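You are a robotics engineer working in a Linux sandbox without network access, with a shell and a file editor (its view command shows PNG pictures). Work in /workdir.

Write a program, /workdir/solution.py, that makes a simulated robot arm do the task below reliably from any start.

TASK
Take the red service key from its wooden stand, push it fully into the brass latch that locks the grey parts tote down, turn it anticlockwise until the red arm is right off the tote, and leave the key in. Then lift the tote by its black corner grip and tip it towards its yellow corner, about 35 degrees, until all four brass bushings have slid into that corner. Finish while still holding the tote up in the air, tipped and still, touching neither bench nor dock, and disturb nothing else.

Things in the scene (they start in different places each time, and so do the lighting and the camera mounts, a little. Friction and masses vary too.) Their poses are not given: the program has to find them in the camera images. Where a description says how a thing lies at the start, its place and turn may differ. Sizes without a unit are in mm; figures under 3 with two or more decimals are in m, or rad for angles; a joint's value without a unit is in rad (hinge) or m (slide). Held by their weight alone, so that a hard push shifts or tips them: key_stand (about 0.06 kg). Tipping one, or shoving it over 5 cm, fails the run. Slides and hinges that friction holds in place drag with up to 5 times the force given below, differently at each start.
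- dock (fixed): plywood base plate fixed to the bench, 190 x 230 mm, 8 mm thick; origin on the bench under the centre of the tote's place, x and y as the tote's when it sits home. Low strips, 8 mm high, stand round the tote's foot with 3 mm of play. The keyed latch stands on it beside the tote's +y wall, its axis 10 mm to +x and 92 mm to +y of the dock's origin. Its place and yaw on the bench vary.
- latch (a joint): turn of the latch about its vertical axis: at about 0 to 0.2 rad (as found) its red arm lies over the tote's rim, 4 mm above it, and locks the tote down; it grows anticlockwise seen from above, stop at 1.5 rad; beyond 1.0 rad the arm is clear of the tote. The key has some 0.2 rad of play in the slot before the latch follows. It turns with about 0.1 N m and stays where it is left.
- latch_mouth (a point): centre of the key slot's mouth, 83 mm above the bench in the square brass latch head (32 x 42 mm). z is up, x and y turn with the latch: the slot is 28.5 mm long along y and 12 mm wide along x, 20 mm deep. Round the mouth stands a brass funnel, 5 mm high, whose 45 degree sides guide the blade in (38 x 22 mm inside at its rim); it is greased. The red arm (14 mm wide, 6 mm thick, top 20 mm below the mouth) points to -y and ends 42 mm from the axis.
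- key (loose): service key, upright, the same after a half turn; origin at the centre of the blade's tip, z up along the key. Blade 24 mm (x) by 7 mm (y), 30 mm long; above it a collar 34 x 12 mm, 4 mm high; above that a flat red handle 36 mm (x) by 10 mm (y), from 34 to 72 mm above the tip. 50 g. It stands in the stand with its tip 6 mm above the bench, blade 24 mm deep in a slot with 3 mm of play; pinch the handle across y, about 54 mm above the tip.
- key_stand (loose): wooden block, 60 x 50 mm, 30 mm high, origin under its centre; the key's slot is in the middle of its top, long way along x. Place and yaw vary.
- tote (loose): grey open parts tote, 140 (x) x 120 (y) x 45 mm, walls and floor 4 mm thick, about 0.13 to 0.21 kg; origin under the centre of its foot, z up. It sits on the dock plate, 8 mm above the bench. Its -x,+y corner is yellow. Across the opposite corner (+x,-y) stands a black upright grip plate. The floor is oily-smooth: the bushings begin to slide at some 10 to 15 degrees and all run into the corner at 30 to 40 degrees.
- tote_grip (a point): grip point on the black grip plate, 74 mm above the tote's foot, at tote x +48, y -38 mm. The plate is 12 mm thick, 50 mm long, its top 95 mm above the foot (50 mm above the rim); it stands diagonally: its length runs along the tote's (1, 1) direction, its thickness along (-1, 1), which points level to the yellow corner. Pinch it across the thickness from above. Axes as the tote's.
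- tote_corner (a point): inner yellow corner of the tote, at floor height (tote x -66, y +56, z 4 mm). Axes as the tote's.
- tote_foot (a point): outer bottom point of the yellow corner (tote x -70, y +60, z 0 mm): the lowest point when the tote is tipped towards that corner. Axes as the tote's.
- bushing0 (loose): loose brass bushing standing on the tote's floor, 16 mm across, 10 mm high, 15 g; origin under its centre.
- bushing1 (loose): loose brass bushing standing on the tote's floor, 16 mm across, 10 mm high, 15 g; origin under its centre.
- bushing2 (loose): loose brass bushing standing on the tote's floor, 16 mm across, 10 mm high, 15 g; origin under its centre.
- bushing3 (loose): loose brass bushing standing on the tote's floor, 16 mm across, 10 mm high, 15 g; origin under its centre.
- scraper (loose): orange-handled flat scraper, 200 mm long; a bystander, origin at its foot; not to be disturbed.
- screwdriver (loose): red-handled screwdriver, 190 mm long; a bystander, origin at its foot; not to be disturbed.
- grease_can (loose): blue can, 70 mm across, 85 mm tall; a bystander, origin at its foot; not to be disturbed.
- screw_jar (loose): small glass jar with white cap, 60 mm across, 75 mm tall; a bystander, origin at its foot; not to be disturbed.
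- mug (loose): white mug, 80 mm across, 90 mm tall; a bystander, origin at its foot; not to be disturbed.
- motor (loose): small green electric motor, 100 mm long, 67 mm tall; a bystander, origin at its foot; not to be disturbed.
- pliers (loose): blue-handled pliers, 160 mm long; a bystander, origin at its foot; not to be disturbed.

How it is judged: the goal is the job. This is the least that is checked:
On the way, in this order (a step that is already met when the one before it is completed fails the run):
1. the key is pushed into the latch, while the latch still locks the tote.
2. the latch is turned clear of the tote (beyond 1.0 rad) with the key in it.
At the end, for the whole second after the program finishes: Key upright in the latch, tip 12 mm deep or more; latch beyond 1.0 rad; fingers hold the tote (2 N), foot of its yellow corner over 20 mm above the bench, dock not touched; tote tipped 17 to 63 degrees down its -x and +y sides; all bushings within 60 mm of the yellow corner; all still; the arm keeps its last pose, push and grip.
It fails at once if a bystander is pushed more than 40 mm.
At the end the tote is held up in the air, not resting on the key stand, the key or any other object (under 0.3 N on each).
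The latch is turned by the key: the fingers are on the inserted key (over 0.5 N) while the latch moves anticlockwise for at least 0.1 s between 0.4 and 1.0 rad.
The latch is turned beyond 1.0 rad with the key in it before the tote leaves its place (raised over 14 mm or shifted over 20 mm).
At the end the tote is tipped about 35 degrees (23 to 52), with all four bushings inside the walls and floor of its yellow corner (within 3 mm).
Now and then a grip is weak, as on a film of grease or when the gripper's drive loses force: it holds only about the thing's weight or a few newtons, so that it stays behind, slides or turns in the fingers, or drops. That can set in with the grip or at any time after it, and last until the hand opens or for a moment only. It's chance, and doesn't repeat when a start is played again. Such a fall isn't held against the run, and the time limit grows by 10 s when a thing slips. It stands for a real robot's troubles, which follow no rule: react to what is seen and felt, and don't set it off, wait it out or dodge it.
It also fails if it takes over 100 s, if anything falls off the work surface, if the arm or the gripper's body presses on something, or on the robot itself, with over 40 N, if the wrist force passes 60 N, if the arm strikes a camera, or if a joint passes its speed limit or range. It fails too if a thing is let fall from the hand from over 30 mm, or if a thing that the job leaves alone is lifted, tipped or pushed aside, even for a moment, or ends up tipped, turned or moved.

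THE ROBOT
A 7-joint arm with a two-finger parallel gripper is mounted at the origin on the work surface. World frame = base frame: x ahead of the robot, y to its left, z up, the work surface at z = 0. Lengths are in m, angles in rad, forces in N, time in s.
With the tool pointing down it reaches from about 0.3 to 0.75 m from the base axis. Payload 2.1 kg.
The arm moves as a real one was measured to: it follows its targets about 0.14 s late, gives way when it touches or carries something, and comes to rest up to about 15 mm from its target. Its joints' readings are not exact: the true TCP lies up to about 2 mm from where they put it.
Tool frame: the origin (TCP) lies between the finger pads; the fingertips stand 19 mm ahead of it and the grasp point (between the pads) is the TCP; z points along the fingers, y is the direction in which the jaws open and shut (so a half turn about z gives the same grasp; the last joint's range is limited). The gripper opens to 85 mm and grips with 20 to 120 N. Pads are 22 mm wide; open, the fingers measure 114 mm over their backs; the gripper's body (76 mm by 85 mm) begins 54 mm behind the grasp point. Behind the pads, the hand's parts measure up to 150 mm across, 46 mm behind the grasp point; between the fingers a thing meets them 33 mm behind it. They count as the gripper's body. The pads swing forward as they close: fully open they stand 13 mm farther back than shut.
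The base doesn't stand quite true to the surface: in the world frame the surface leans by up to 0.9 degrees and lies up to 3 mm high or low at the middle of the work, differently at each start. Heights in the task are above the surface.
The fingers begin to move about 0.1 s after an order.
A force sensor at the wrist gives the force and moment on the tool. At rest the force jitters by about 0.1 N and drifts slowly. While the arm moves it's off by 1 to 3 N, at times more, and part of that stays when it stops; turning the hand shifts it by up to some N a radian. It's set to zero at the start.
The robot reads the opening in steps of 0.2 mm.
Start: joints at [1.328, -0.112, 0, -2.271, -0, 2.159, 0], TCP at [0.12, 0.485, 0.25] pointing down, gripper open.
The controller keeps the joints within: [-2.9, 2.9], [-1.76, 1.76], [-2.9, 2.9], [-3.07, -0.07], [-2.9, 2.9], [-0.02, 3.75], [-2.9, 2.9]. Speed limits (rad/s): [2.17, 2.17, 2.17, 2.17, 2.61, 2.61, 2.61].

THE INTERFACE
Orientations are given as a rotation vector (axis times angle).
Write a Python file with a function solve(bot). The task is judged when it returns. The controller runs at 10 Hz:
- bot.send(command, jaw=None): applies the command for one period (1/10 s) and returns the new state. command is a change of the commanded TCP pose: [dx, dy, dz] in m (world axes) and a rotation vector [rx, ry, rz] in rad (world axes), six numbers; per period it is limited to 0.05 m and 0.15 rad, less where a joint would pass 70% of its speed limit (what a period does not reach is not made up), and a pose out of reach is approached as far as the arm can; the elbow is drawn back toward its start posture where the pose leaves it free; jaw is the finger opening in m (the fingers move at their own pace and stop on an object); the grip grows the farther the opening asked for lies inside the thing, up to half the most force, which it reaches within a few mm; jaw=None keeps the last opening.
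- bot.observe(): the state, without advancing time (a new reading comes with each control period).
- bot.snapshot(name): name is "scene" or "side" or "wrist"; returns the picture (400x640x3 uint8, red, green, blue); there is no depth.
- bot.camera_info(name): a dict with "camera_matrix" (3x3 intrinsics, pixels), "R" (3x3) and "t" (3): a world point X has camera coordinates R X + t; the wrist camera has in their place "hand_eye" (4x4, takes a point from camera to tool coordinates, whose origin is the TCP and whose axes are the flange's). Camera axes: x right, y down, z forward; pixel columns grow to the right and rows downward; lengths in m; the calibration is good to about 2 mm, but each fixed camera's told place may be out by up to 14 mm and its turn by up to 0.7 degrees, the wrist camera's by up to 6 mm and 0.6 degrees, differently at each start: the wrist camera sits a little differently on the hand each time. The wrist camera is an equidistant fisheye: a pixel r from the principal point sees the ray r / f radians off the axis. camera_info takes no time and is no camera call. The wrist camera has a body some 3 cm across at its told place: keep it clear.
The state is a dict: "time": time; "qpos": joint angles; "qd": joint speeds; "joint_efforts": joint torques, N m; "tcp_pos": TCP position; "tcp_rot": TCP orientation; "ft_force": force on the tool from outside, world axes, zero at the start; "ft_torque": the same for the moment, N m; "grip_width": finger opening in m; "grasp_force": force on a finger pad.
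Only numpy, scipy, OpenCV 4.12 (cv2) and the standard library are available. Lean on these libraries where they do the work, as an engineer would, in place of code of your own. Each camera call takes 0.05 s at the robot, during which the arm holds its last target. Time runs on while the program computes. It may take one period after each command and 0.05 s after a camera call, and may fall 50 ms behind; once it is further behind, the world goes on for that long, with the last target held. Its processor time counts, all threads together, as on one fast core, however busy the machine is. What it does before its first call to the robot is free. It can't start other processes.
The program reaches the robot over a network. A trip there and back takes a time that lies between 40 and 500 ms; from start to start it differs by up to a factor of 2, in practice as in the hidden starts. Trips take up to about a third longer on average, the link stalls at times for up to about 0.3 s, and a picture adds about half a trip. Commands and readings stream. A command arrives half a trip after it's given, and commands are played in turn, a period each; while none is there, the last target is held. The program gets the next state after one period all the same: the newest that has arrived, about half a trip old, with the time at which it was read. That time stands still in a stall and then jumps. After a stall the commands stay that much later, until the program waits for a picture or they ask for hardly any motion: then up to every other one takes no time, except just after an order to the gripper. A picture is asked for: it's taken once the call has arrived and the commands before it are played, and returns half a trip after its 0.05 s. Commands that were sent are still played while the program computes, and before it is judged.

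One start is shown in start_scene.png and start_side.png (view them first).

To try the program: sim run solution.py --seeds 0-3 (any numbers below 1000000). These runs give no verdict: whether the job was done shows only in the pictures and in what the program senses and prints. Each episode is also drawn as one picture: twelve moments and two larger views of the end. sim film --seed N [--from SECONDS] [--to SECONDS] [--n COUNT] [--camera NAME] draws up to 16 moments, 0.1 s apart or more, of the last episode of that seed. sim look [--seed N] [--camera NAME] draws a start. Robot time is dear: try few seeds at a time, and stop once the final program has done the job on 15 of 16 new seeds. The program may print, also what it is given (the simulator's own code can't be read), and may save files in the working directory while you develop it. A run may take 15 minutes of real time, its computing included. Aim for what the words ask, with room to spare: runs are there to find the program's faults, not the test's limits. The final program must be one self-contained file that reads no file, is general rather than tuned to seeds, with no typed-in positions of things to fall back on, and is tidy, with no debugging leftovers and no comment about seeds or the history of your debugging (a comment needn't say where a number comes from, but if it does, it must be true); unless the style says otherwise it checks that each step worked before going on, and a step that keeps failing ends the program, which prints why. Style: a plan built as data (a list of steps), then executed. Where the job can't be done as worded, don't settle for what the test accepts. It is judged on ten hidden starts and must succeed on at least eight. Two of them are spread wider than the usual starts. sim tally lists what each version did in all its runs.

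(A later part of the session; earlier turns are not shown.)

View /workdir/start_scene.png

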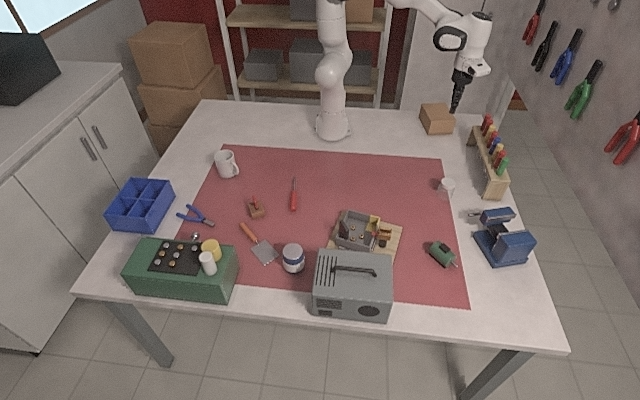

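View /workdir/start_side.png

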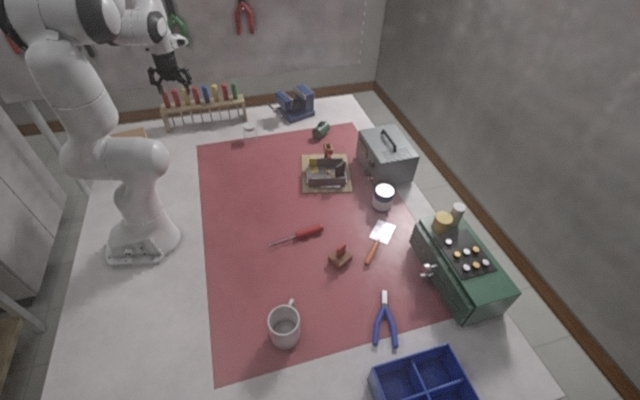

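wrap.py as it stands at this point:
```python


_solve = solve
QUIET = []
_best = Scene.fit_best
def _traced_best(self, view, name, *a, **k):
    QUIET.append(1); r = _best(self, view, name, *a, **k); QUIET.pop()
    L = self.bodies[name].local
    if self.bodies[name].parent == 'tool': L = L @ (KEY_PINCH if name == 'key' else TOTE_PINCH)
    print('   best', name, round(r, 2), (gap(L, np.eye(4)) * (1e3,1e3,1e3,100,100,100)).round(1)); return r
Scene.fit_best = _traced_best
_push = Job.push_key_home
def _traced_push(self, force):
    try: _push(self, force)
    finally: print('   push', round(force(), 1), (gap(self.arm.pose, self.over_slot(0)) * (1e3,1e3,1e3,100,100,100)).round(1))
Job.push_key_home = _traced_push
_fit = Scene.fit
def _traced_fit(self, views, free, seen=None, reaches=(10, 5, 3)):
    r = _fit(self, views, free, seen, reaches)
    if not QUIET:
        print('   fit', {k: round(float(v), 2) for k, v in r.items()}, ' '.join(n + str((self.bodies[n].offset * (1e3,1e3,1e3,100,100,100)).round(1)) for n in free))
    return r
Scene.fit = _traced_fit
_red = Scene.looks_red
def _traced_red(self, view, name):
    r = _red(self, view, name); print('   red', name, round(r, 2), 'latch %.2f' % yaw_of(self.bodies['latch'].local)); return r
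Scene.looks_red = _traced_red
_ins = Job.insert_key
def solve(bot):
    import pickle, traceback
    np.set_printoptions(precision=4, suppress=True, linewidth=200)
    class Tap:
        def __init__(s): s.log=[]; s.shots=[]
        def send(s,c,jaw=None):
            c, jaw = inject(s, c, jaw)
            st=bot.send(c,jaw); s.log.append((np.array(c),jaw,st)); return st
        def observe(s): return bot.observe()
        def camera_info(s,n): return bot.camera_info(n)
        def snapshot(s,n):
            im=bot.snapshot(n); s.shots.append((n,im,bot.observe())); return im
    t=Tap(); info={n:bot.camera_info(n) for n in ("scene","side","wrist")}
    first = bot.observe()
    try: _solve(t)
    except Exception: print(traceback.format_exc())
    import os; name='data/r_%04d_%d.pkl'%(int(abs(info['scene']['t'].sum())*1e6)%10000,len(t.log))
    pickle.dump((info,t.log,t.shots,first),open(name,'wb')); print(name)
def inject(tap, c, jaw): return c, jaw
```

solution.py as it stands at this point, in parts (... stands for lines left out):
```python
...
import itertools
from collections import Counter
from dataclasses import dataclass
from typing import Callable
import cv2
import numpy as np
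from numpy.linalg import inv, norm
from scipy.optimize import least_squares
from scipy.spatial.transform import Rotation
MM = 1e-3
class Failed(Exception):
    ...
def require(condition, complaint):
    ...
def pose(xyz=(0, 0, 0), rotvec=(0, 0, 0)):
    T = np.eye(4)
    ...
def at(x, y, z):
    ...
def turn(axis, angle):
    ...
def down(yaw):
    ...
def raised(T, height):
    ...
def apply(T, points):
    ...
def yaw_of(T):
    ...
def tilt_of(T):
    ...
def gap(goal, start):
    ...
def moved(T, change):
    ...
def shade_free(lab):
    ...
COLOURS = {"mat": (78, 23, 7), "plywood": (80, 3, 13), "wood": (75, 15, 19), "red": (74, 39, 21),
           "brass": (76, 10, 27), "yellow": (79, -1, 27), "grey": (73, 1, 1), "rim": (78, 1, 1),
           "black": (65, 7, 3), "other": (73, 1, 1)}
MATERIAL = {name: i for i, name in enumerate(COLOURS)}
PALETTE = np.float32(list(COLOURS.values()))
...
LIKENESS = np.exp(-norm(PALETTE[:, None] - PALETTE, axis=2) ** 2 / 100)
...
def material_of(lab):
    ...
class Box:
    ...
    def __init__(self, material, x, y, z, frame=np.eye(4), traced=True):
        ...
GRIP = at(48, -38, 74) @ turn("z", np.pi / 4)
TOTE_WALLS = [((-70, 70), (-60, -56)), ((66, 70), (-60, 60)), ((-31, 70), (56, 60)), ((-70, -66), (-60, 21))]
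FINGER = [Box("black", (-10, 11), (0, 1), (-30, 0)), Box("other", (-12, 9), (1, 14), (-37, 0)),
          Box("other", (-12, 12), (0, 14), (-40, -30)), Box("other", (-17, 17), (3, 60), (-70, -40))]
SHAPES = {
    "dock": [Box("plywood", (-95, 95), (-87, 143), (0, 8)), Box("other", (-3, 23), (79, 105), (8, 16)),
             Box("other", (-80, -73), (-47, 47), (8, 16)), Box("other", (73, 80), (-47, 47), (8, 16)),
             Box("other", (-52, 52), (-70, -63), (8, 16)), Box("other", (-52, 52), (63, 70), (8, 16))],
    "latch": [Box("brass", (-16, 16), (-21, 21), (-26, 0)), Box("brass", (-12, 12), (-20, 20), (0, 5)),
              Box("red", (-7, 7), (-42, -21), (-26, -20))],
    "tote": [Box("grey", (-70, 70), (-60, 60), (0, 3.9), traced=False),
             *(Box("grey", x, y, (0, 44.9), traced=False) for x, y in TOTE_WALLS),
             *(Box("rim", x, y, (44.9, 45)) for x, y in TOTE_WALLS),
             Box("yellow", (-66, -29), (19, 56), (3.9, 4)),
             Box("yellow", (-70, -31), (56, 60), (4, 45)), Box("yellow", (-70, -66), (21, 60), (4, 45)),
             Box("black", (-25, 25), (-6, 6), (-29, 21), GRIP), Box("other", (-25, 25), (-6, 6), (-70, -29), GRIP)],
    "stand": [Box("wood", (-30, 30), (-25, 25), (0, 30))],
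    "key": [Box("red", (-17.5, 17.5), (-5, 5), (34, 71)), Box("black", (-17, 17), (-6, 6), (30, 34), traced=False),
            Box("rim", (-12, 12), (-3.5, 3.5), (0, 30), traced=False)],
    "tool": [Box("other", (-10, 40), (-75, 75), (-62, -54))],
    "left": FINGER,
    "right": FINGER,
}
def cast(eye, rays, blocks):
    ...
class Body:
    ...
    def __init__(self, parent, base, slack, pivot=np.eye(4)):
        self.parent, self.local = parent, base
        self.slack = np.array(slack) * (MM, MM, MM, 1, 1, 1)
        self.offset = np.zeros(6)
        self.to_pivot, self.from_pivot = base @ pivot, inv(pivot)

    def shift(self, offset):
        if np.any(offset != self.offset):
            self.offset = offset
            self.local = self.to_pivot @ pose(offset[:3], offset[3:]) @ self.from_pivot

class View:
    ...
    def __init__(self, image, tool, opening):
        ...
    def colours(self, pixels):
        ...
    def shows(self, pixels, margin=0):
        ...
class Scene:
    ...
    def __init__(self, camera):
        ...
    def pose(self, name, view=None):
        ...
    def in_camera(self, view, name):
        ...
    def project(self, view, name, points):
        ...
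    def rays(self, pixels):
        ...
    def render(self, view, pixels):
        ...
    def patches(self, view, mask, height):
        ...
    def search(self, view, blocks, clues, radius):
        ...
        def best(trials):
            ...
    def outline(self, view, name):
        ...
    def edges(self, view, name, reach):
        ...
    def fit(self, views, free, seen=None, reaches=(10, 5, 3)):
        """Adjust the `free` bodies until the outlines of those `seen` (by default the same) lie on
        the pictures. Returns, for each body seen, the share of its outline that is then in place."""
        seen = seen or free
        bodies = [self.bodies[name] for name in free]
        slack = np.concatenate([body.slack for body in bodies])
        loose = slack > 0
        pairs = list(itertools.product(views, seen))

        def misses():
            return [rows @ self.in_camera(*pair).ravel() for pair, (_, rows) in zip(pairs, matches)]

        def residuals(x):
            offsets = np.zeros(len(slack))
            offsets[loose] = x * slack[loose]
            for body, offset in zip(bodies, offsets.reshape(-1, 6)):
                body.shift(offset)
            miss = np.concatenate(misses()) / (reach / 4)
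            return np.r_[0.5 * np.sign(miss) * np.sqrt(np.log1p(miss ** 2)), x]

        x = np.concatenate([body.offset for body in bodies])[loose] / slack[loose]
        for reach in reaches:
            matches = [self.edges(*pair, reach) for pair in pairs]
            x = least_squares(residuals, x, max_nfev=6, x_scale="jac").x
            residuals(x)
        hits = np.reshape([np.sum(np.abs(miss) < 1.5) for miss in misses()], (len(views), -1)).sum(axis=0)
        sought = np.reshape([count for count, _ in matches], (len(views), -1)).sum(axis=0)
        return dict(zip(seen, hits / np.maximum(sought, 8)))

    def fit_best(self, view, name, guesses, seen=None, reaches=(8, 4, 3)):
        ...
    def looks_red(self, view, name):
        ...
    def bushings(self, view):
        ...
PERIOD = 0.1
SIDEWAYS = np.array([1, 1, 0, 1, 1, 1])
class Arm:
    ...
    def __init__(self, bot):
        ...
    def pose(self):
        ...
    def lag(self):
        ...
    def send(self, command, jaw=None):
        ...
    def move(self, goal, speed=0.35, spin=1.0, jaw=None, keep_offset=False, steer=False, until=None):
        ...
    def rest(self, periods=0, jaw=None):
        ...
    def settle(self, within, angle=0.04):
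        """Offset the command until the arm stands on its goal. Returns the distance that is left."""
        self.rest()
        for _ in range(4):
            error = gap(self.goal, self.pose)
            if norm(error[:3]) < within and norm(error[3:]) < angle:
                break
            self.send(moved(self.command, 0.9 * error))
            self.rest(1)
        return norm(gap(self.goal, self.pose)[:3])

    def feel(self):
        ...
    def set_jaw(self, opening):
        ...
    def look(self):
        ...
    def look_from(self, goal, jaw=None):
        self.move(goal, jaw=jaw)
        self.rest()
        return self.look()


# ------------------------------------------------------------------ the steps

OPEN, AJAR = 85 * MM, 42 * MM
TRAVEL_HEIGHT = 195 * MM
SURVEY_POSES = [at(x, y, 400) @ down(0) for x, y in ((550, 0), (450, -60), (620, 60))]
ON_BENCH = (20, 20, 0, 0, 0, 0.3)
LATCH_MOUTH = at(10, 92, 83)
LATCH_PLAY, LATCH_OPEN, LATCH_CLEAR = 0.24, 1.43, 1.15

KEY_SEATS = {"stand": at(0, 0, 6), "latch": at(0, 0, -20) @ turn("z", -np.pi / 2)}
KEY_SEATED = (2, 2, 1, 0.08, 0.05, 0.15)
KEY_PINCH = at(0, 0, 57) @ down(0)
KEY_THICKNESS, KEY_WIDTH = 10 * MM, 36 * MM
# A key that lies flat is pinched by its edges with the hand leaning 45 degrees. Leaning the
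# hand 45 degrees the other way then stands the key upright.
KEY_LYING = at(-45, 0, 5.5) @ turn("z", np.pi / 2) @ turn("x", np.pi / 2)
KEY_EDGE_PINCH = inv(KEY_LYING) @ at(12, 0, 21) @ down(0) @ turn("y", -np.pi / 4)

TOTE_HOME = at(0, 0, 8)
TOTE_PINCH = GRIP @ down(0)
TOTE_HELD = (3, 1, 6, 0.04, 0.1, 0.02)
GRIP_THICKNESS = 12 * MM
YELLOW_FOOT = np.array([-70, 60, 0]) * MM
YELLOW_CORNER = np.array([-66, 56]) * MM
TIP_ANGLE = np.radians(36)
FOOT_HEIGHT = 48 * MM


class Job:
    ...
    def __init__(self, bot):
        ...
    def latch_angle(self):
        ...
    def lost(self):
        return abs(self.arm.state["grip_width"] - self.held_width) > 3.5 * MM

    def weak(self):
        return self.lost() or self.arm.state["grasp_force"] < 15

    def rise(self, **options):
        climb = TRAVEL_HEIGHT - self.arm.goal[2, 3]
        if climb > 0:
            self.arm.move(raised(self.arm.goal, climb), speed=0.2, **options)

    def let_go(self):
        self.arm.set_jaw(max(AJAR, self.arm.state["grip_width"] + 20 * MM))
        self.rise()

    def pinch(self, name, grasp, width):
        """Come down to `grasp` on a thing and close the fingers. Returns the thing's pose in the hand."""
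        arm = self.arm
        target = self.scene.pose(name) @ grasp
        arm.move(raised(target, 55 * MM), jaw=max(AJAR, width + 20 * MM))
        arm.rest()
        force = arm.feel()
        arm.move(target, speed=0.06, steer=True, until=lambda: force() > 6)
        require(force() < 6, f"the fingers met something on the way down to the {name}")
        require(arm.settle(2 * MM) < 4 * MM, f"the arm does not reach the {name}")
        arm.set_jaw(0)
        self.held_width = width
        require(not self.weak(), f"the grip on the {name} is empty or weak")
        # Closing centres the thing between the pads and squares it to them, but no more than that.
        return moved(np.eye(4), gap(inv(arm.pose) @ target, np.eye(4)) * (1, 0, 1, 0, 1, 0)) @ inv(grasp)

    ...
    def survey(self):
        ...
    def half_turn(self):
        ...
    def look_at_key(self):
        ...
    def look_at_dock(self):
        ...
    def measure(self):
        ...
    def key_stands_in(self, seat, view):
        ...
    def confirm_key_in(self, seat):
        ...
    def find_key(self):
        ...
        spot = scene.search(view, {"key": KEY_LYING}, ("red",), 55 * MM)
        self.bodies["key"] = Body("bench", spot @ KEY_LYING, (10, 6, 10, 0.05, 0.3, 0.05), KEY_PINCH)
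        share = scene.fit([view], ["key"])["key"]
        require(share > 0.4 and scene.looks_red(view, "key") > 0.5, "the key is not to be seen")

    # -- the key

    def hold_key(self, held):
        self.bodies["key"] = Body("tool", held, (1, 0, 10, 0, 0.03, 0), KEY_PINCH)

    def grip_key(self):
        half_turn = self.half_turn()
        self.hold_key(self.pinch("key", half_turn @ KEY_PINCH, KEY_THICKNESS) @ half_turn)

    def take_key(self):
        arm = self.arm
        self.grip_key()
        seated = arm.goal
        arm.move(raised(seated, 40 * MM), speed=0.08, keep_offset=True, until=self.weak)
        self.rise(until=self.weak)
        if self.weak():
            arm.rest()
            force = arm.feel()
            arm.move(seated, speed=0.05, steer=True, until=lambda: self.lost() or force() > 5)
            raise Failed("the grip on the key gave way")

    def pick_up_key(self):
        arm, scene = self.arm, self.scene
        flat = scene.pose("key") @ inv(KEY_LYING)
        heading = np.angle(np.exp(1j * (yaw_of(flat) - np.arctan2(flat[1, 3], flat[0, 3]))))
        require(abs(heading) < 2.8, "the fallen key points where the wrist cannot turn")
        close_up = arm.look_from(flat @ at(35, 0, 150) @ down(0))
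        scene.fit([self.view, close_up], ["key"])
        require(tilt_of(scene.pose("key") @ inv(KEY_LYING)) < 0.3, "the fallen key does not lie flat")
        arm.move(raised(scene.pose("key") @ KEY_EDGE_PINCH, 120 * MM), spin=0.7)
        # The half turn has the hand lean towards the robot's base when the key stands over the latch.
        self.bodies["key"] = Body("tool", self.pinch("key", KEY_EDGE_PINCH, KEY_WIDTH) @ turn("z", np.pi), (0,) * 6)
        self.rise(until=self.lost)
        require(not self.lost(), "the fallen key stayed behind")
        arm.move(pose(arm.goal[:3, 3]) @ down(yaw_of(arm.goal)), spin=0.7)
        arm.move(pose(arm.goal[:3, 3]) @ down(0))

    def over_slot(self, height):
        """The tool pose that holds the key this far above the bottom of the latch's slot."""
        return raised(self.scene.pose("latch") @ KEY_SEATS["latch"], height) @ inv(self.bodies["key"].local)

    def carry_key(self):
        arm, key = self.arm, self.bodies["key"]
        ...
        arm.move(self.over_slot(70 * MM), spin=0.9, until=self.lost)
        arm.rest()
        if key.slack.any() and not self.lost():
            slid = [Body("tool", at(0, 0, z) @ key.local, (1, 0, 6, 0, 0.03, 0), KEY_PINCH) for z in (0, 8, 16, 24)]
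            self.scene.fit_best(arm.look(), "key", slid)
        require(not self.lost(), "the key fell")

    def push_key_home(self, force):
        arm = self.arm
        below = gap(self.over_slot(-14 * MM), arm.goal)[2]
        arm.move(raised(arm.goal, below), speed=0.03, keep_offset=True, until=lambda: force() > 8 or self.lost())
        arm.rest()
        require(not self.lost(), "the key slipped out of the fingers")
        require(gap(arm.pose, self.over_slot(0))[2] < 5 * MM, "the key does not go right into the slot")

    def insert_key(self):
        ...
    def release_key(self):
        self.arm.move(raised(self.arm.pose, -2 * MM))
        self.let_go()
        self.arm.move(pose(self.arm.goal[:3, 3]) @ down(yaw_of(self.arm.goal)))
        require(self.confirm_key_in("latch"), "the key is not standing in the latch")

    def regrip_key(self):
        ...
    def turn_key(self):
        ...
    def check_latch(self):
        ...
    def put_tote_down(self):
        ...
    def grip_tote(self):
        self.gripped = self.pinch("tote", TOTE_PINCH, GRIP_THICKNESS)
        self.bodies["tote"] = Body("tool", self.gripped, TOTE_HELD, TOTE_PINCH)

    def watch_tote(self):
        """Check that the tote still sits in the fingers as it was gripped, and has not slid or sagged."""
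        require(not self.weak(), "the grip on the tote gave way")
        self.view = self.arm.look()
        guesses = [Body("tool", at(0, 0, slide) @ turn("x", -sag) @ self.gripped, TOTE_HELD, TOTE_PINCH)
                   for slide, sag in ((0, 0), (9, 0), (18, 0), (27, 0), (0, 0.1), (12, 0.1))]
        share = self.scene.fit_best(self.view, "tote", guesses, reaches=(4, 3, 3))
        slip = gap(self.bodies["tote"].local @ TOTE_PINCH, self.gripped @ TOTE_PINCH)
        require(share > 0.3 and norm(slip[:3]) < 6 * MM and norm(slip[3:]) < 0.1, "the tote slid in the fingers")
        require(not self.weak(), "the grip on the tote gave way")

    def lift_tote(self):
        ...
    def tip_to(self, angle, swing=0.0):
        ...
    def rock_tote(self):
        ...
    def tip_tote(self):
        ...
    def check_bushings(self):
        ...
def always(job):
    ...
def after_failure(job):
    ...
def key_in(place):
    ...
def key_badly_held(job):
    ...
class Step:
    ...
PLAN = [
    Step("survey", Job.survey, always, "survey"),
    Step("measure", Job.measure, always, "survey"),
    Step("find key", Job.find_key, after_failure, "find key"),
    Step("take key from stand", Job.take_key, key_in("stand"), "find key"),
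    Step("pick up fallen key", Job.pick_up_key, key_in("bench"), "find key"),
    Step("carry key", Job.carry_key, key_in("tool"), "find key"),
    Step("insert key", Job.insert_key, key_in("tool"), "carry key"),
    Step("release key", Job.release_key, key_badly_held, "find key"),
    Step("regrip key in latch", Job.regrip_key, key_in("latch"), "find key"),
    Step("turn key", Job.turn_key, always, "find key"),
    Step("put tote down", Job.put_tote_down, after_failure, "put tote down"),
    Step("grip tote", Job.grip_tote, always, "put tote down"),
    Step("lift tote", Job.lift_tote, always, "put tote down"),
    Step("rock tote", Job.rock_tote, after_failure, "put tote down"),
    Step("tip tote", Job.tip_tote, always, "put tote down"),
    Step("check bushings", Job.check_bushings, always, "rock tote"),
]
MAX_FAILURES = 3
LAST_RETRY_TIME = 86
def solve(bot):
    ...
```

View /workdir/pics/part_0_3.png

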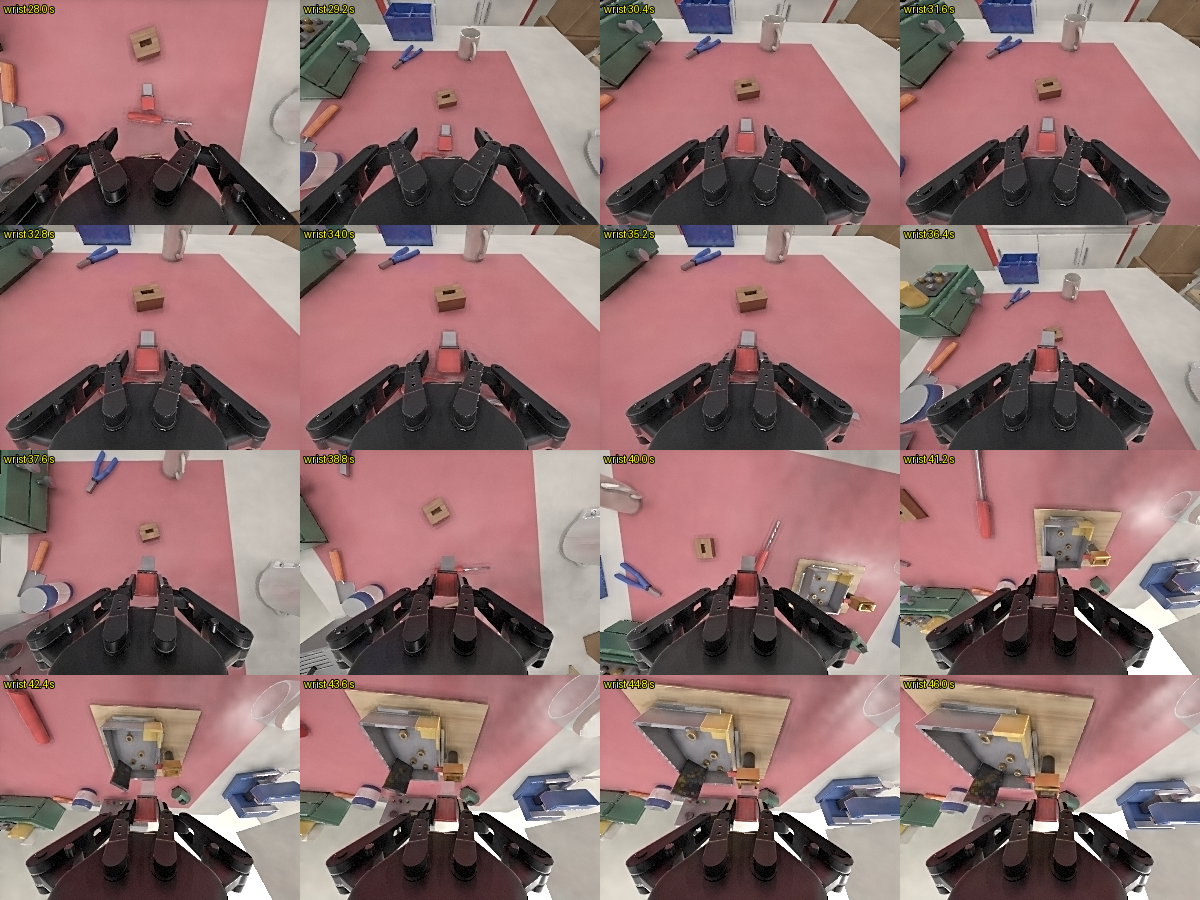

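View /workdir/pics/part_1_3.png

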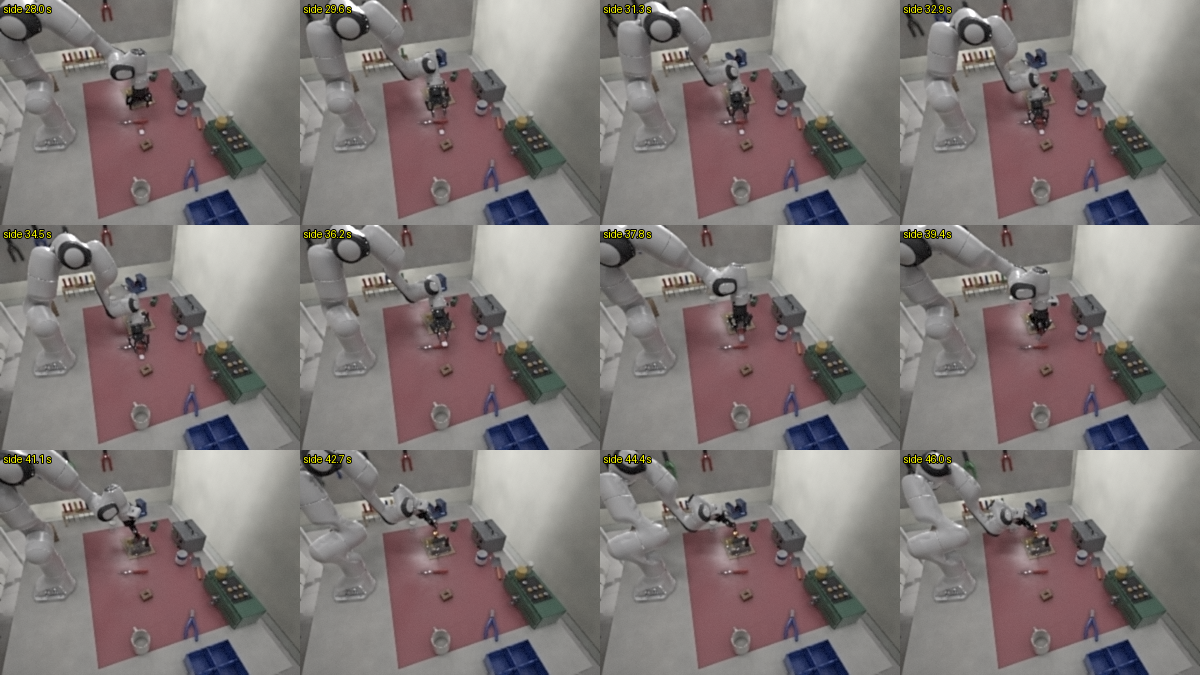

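```bash
cd /workdir; python3 - <<'E'
s=open('solution.py').read()
s=s.replace('''        self.parent, self.local = parent, base
        self.slack = np.array(slack) * (MM, MM, MM, 1, 1, 1)
        self.offset = np.zeros(6)
        self.to_pivot, self.from_pivot = base @ pivot, inv(pivot)

    def shift(self, offset):
        if np.any(offset != self.offset):
            self.offset = offset
            self.local = self.to_pivot @ pose(offset[:3], offset[3:]) @ self.from_pivot
''','''        self.parent, self.base, self.slack, self.pivot = parent, base, slack, pivot
        self.offset, self.local = np.zeros(6), base

    def shift(self, offset):
        if np.any(offset != self.offset):
            self.offset = offset
            self.local = self.base @ self.pivot @ pose(offset[:3], offset[3:]) @ inv(self.pivot)

    def guess(self, base):
        """The same thing, placed afresh."""
        return Body(self.parent, base, self.slack, self.pivot)
''')
s=s.replace("slack = np.concatenate([body.slack for body in bodies])","slack = np.ravel([body.slack for body in bodies] * np.array([MM, MM, MM, 1, 1, 1]))")
s=s.replace('''        self.rest()
        for _ in range(4):
''','''        self.rest()
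        if norm(gap(self.goal, self.pose)[:3]) > 25 * MM:
            # Too far for friction: the controller has cut commands short, so start from where the arm is.
            goal, self.goal, self.command = self.goal, self.pose, self.pose
            self.move(goal, speed=0.1, spin=0.3)
            self.rest()
        for _ in range(4):
''')
s=s.replace('''        arm.move(raised(target, 55 * MM), jaw=max(AJAR, width + 20 * MM))
        arm.rest()
''','''        arm.move(raised(target, 55 * MM), jaw=max(AJAR, width + 20 * MM))
        arm.settle(10 * MM, 0.1)
''')
s=s.replace('''KEY_LYING = at(-45, 0, 5.5) @ turn("z", np.pi / 2) @ turn("x", np.pi / 2)''','''KEY_LYING = at(-45, 0, 5.5) @ turn("z", -np.pi / 2) @ turn("x", -np.pi / 2)''')
i=s.index('    def hold_key(');j=s.index('    def take_key')
s=s[:i]+'''    def grip_key(self):
        half_turn = self.half_turn()
        held = self.pinch("key", half_turn @ KEY_PINCH, KEY_THICKNESS) @ half_turn
        self.bodies["key"] = Body("tool", held, (1, 0, 6, 0, 0.03, 0), KEY_PINCH)

'''+s[j:]
i=s.index('        # The half turn has');j=s.index('    def over_slot')
s=s[:i]+'''        held = self.pinch("key", KEY_EDGE_PINCH, KEY_WIDTH)
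        self.bodies["key"] = Body("tool", held, (4, 0.5, 4, 0.02, 0.08, 0.02), KEY_EDGE_PINCH)
        self.rise(until=self.lost)
        self.straighten()
        arm.move(pose(arm.goal[:3, 3]) @ down(0), until=self.lost)
        arm.move(pose(self.over_slot(70 * MM)[:3, 3]) @ down(yaw_of(scene.pose("latch"))), until=self.lost)
        arm.move(self.over_slot(70 * MM), spin=0.25, until=self.lost)
        require(not self.lost(), "the key fell again")

'''+s[j:]
s=s.replace('''    def let_go(self):
        self.arm.set_jaw(max(AJAR, self.arm.state["grip_width"] + 20 * MM))
        self.rise()
''','''    def straighten(self):
        """Point a leaning hand down again, slowly, since the wrist may be near its stretched pose."""
        goal = self.arm.goal
        if tilt_of(goal @ down(0)) > 0.2:
            self.arm.move(pose(goal[:3, 3]) @ down(yaw_of(goal)), spin=0.35)
            self.arm.settle(10 * MM, 0.1)

    def let_go(self):
        self.arm.set_jaw(max(AJAR, self.arm.state["grip_width"] + 20 * MM))
        self.rise()
        self.straighten()
''')
s=s.replace('''        self.arm.move(pose(self.arm.goal[:3, 3]) @ down(yaw_of(self.arm.goal)))
        require(self.confirm''','''        require(self.confirm''')
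i=s.index('        arm.rest()\n        if key.slack.any()');j=s.index('    def push_key_home')
s=s[:i]+'''        arm.settle(10 * MM, 0.1)
        require(not self.lost(), "the key fell")
        self.scene.fit_best(arm.look(), "key", [key.guess(key.local @ at(0, 0, -slide)) for slide in (0, 8, 16, 24)])

'''+s[j:]
s=s.replace('self.over_slot(0))[2] < 5 * MM','self.over_slot(0))[2] < 7 * MM')
s=s.replace('> 3.5 * MM\n\n    def weak','> 5 * MM\n\n    def weak')
s=s.replace('''        self.gripped = self.pinch("tote", TOTE_PINCH, GRIP_THICKNESS)
        self.bodies["tote"] = Body("tool", self.gripped, TOTE_HELD, TOTE_PINCH)
''','''        self.gripped = self.pinch("tote", TOTE_PINCH, GRIP_THICKNESS)
        self.bodies["tote"] = Body("tool", self.gripped, (3, 1, 6, 0.04, 0.1, 0.02), TOTE_PINCH)
''').replace('Body("tool", at(0, 0, slide) @ turn("x", -sag) @ self.gripped, TOTE_HELD, TOTE_PINCH)','self.bodies["tote"].guess(at(0, 0, slide) @ turn("x", -sag) @ self.gripped)').replace("TOTE_HELD = (3, 1, 6, 0.04, 0.1, 0.02)\n","")
open('solution.py','w').write(s)
E
sed -i "s/L = L @ (KEY_PINCH if name == 'key' else TOTE_PINCH)/L = L @ self.bodies[name].pivot/" wrap.py
python3 -c "
from solution import *
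np.set_printoptions(precision=3,suppress=True)
print(KEY_LYING);print(KEY_LYING@KEY_EDGE_PINCH); print(KEY_SEATS['latch']@KEY_EDGE_PINCH)"
cat > mk.sh <<'E'
(cat solution.py wrap.py inj.py; echo "INJ = $1") > dev.py
E
sh mk.sh "('carry key', 5, 0.016, 2)"; sim run dev.py --seeds 8; sh mk.sh "('tip tote', 36, 0.02, 3)"; sim run dev.py --seeds 9
```

```text
[[ 0.     0.     1.    -0.045]
 [-1.     0.     0.     0.   ]
 [ 0.    -1.     0.     0.005]
 [ 0.     0.     0.     1.   ]]
[[ 0.707  0.    -0.707  0.012]
 [-0.    -1.    -0.     0.   ]
 [-0.707  0.    -0.707  0.021]
 [ 0.     0.     0.     1.   ]]
[[ 0.707 -0.     0.707 -0.015]
 [-0.    -1.    -0.    -0.   ]
 [ 0.707 -0.    -0.707  0.037]
 [ 0.     0.     0.     1.   ]]
seed 8: stopped at 100.01 s: out of time (100.01 s, 2.68 s of it while the program computed)
  peaks (forces smoothed over 0.04 s; joint_speed as a share of its limit): {'wrist_N': 7.95, 'joint_speed': 0.69}
  printed:
       fit {'dock': 0.99, 'left': 1.0, 'right': 0.62} dock[2.6 2.6 0.  0.  0.  4.6] camera[ 2.5 -0.9  0.7 -0.   0.2 -0.1]
       best stand 0.91 [-100.7 -176.6    0.     0.     0.   304.8]
      4.4 s  survey: done
       fit {'dock': 0.88, 'latch': 0.92, 'tote': 0.68, 'stand': 0.93, 'key': 0.81, 'left': 0.96, 'right': 0.77} dock[-1.7 -3.1  0.   0.   0.   5.4] latch[ 0.1 -0.1  0.   0.   0.  -5.4] tote[ 0.2 -0.   0.   0.   0.  -0.1] stand[  9.2   8.9   0.    0.    0.  -48.6] key[ 0.  -0.6  0.   0.3 -0.2 -4.3] camera[ 3.4 -1.   1.5  0.3 -1.  -1.2] bench[ 0.   0.  -3.   0.1  1.3  0. ]
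     12.9 s  measure: done
     19.2 s  take key from stand: done
    INJECT
     21.7 s  carry key: FAILED, the key fell
       fit {'key': 0.1, 'stand': 0.99} key[-0.3 -1.6 -0.3  9.8 -0.8  0.2] stand[  8.8   9.6   0.    0.    0.  -49. ]
       fit {'key': 0.03} key[ 0.3  0.3 -0.  -3.2  1.4  1.8]
       fit {'key': 0.81} key[-2.3  1.7 -1.8  0.   5.3  0.1]
       red key 1.0 latch 0.05
     25.7 s  find key: done
       fit {'key': 0.91} key[-2.1  1.3 -1.8 -0.8  6.4  0.1]
     47.6 s  pick up fallen key: done
       best key 0.84 [-1.3  0.1  9.9 -0.7  7.4 -0.7]
     50.2 s  carry key: done
       push 3.8 [ -7.4  -4.1 -11.9   0.9   2.8  -0. ]
     55.1 s  insert key: done
       fit {'key': 0.28} key[-0.8 -1.2 -0.   0.1 -2.2 13.1]
       red key 0.14 latch 0.05
     64.1 s  release key: FAILED, the key is not standing in the latch
       fit {'key': 0.28} key[-0.2 -0.6 -0.   0.8 -0.5 11.9]
       red key 0.14 latch 0.05
       fit {'key': 0.21, 'stand': 0.97} key[ 1.  -1.7 -0.3 10.7  2.5  4. ] stand[  8.9  10.1   0.    0.    0.  -48.4]
       fit {'key': 0.1} key[-0.1 -1.6 -0.2 11.3  0.7 -7.3]
       fit {'key': 0.83} key[ 6.  -0.8  1.8 -0.7 -7.7 -0.3]
       red key 0.75 latch 0.05
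     69.1 s  find key: done
       fit {'key': 0.82} key[  5.8   1.1   3.7  -1.1 -16.8   0.2]
     95.7 s  pick up fallen key: done
       best key 0.84 [-2.9  0.4  5.2 -1.6  6.4 -0.2]
     98.3 s  carry key: done
       push 0.2 [-3.9 -2.9 29.5 -0.9  1.9  0.6]
seed 8 drawn, picture: /workdir/pics/film_27_8.png
1 run
seed 9: ran (65.33 s, 1.24 s of it while the program computed)
  peaks (forces smoothed over 0.04 s; joint_speed as a share of its limit): {'wrist_N': 15.35, 'joint_speed': 0.59}
  printed:
       fit {'dock': 1.0, 'left': 0.31, 'right': 0.19} dock[ 1.4 -0.6  0.   0.   0.   0.3] camera[-1.7  1.1 -1.6 -0.1 -0.1 -0.1]
       best stand 0.85 [ -51.6 -314.4    0.    -0.    -0.  -293.5]
      4.3 s  survey: done
       fit {'dock': 0.88, 'latch': 0.73, 'tote': 0.77, 'stand': 0.9, 'key': 0.57, 'left': 0.71, 'right': 0.67} dock[ 1.6 -4.   0.   0.   0.   1. ] latch[-0.2 -0.2  0.   0.   0.   1.7] tote[-1.3  0.1  0.   0.   0.   0.2] stand[ 13.2  16.8   0.    0.    0.  -62.2] key[ 0.8 -0.   0.   0.5 -0.2 -8.2] camera[-1.8 -0.2  1.8 -0.3 -0.5 -1.1] bench[ 0.   0.  -2.5 -0.3  1.9  0. ]
     11.4 s  measure: done
     16.8 s  take key from stand: done
       best key 0.25 [ 0.8 -0.   2.5 -0.   0.2  0. ]
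     20.9 s  carry key: done
       push 11.4 [ 3.7  1.4 -3.   0.3  0.7 -0.4]
     24.8 s  insert key: done
       best latch 0.64 [ 10.6  91.7  83.    0.    0.  142.5]
       fit {'tote': 0.83} tote[ 0.1 -1.4  0.   0.   0.   0.1]
       fit {'key': 0.46} key[ 0.3  0.2 -0.4  0.9 -0.1  6.1]
       red key 0.69 latch 1.43
       red latch 0.0 latch 1.43
     32.0 s  turn key: FAILED, the red arm is not clear of the tote
       fit {'key': 0.65} key[ 2.3 -0.6 -0.2 -2.6  1.   3.2]
       red key 0.61 latch 1.43
     35.0 s  find key: done
       push 7.9 [ 4.2  1.1 -0.5 -2.5  0.5  3.3]
     42.4 s  regrip key in latch: done
       best latch 0.68 [ 10.9  91.6  83.    0.    0.  143.7]
       fit {'tote': 0.84} tote[ 0.1 -1.3  0.   0.   0.   0.1]
       fit {'key': 0.52} key[ 0.9 -0.  -0.5  2.7  1.  13.3]
       red key 0.69 latch 1.44
       red latch 0.0 latch 1.44
     47.5 s  turn key: FAILED, the red arm is not clear of the tote
       fit {'key': 0.4} key[ 0.6  0.1 -0.   0.5  2.4  3.3]
       red key 0.67 latch 1.44
     50.5 s  find key: done
       push 6.5 [ 1.8  0.8 -0.2  0.6  2.5  3.4]
     58.7 s  regrip key in latch: done
       best latch 0.59 [ 11.   91.5  83.    0.    0.  144.6]
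       fit {'tote': 0.85} tote[ 0.1 -1.3  0.   0.   0.  -0.2]
       fit {'key': 0.45} key[ 1.   0.8 -0.5  1.6  0.9 13.1]
       red key 0.69 latch 1.45
       red latch 0.0 latch 1.45
     63.8 s  turn key: FAILED, the red arm is not clear of the tote
    Giving up at 'turn key' with no tries or no time left: the red arm is not clear of the tote.
    data/r_0879_588.pkl
seed 9 drawn, picture: /workdir/pics/film_28_9.png
1 run
```

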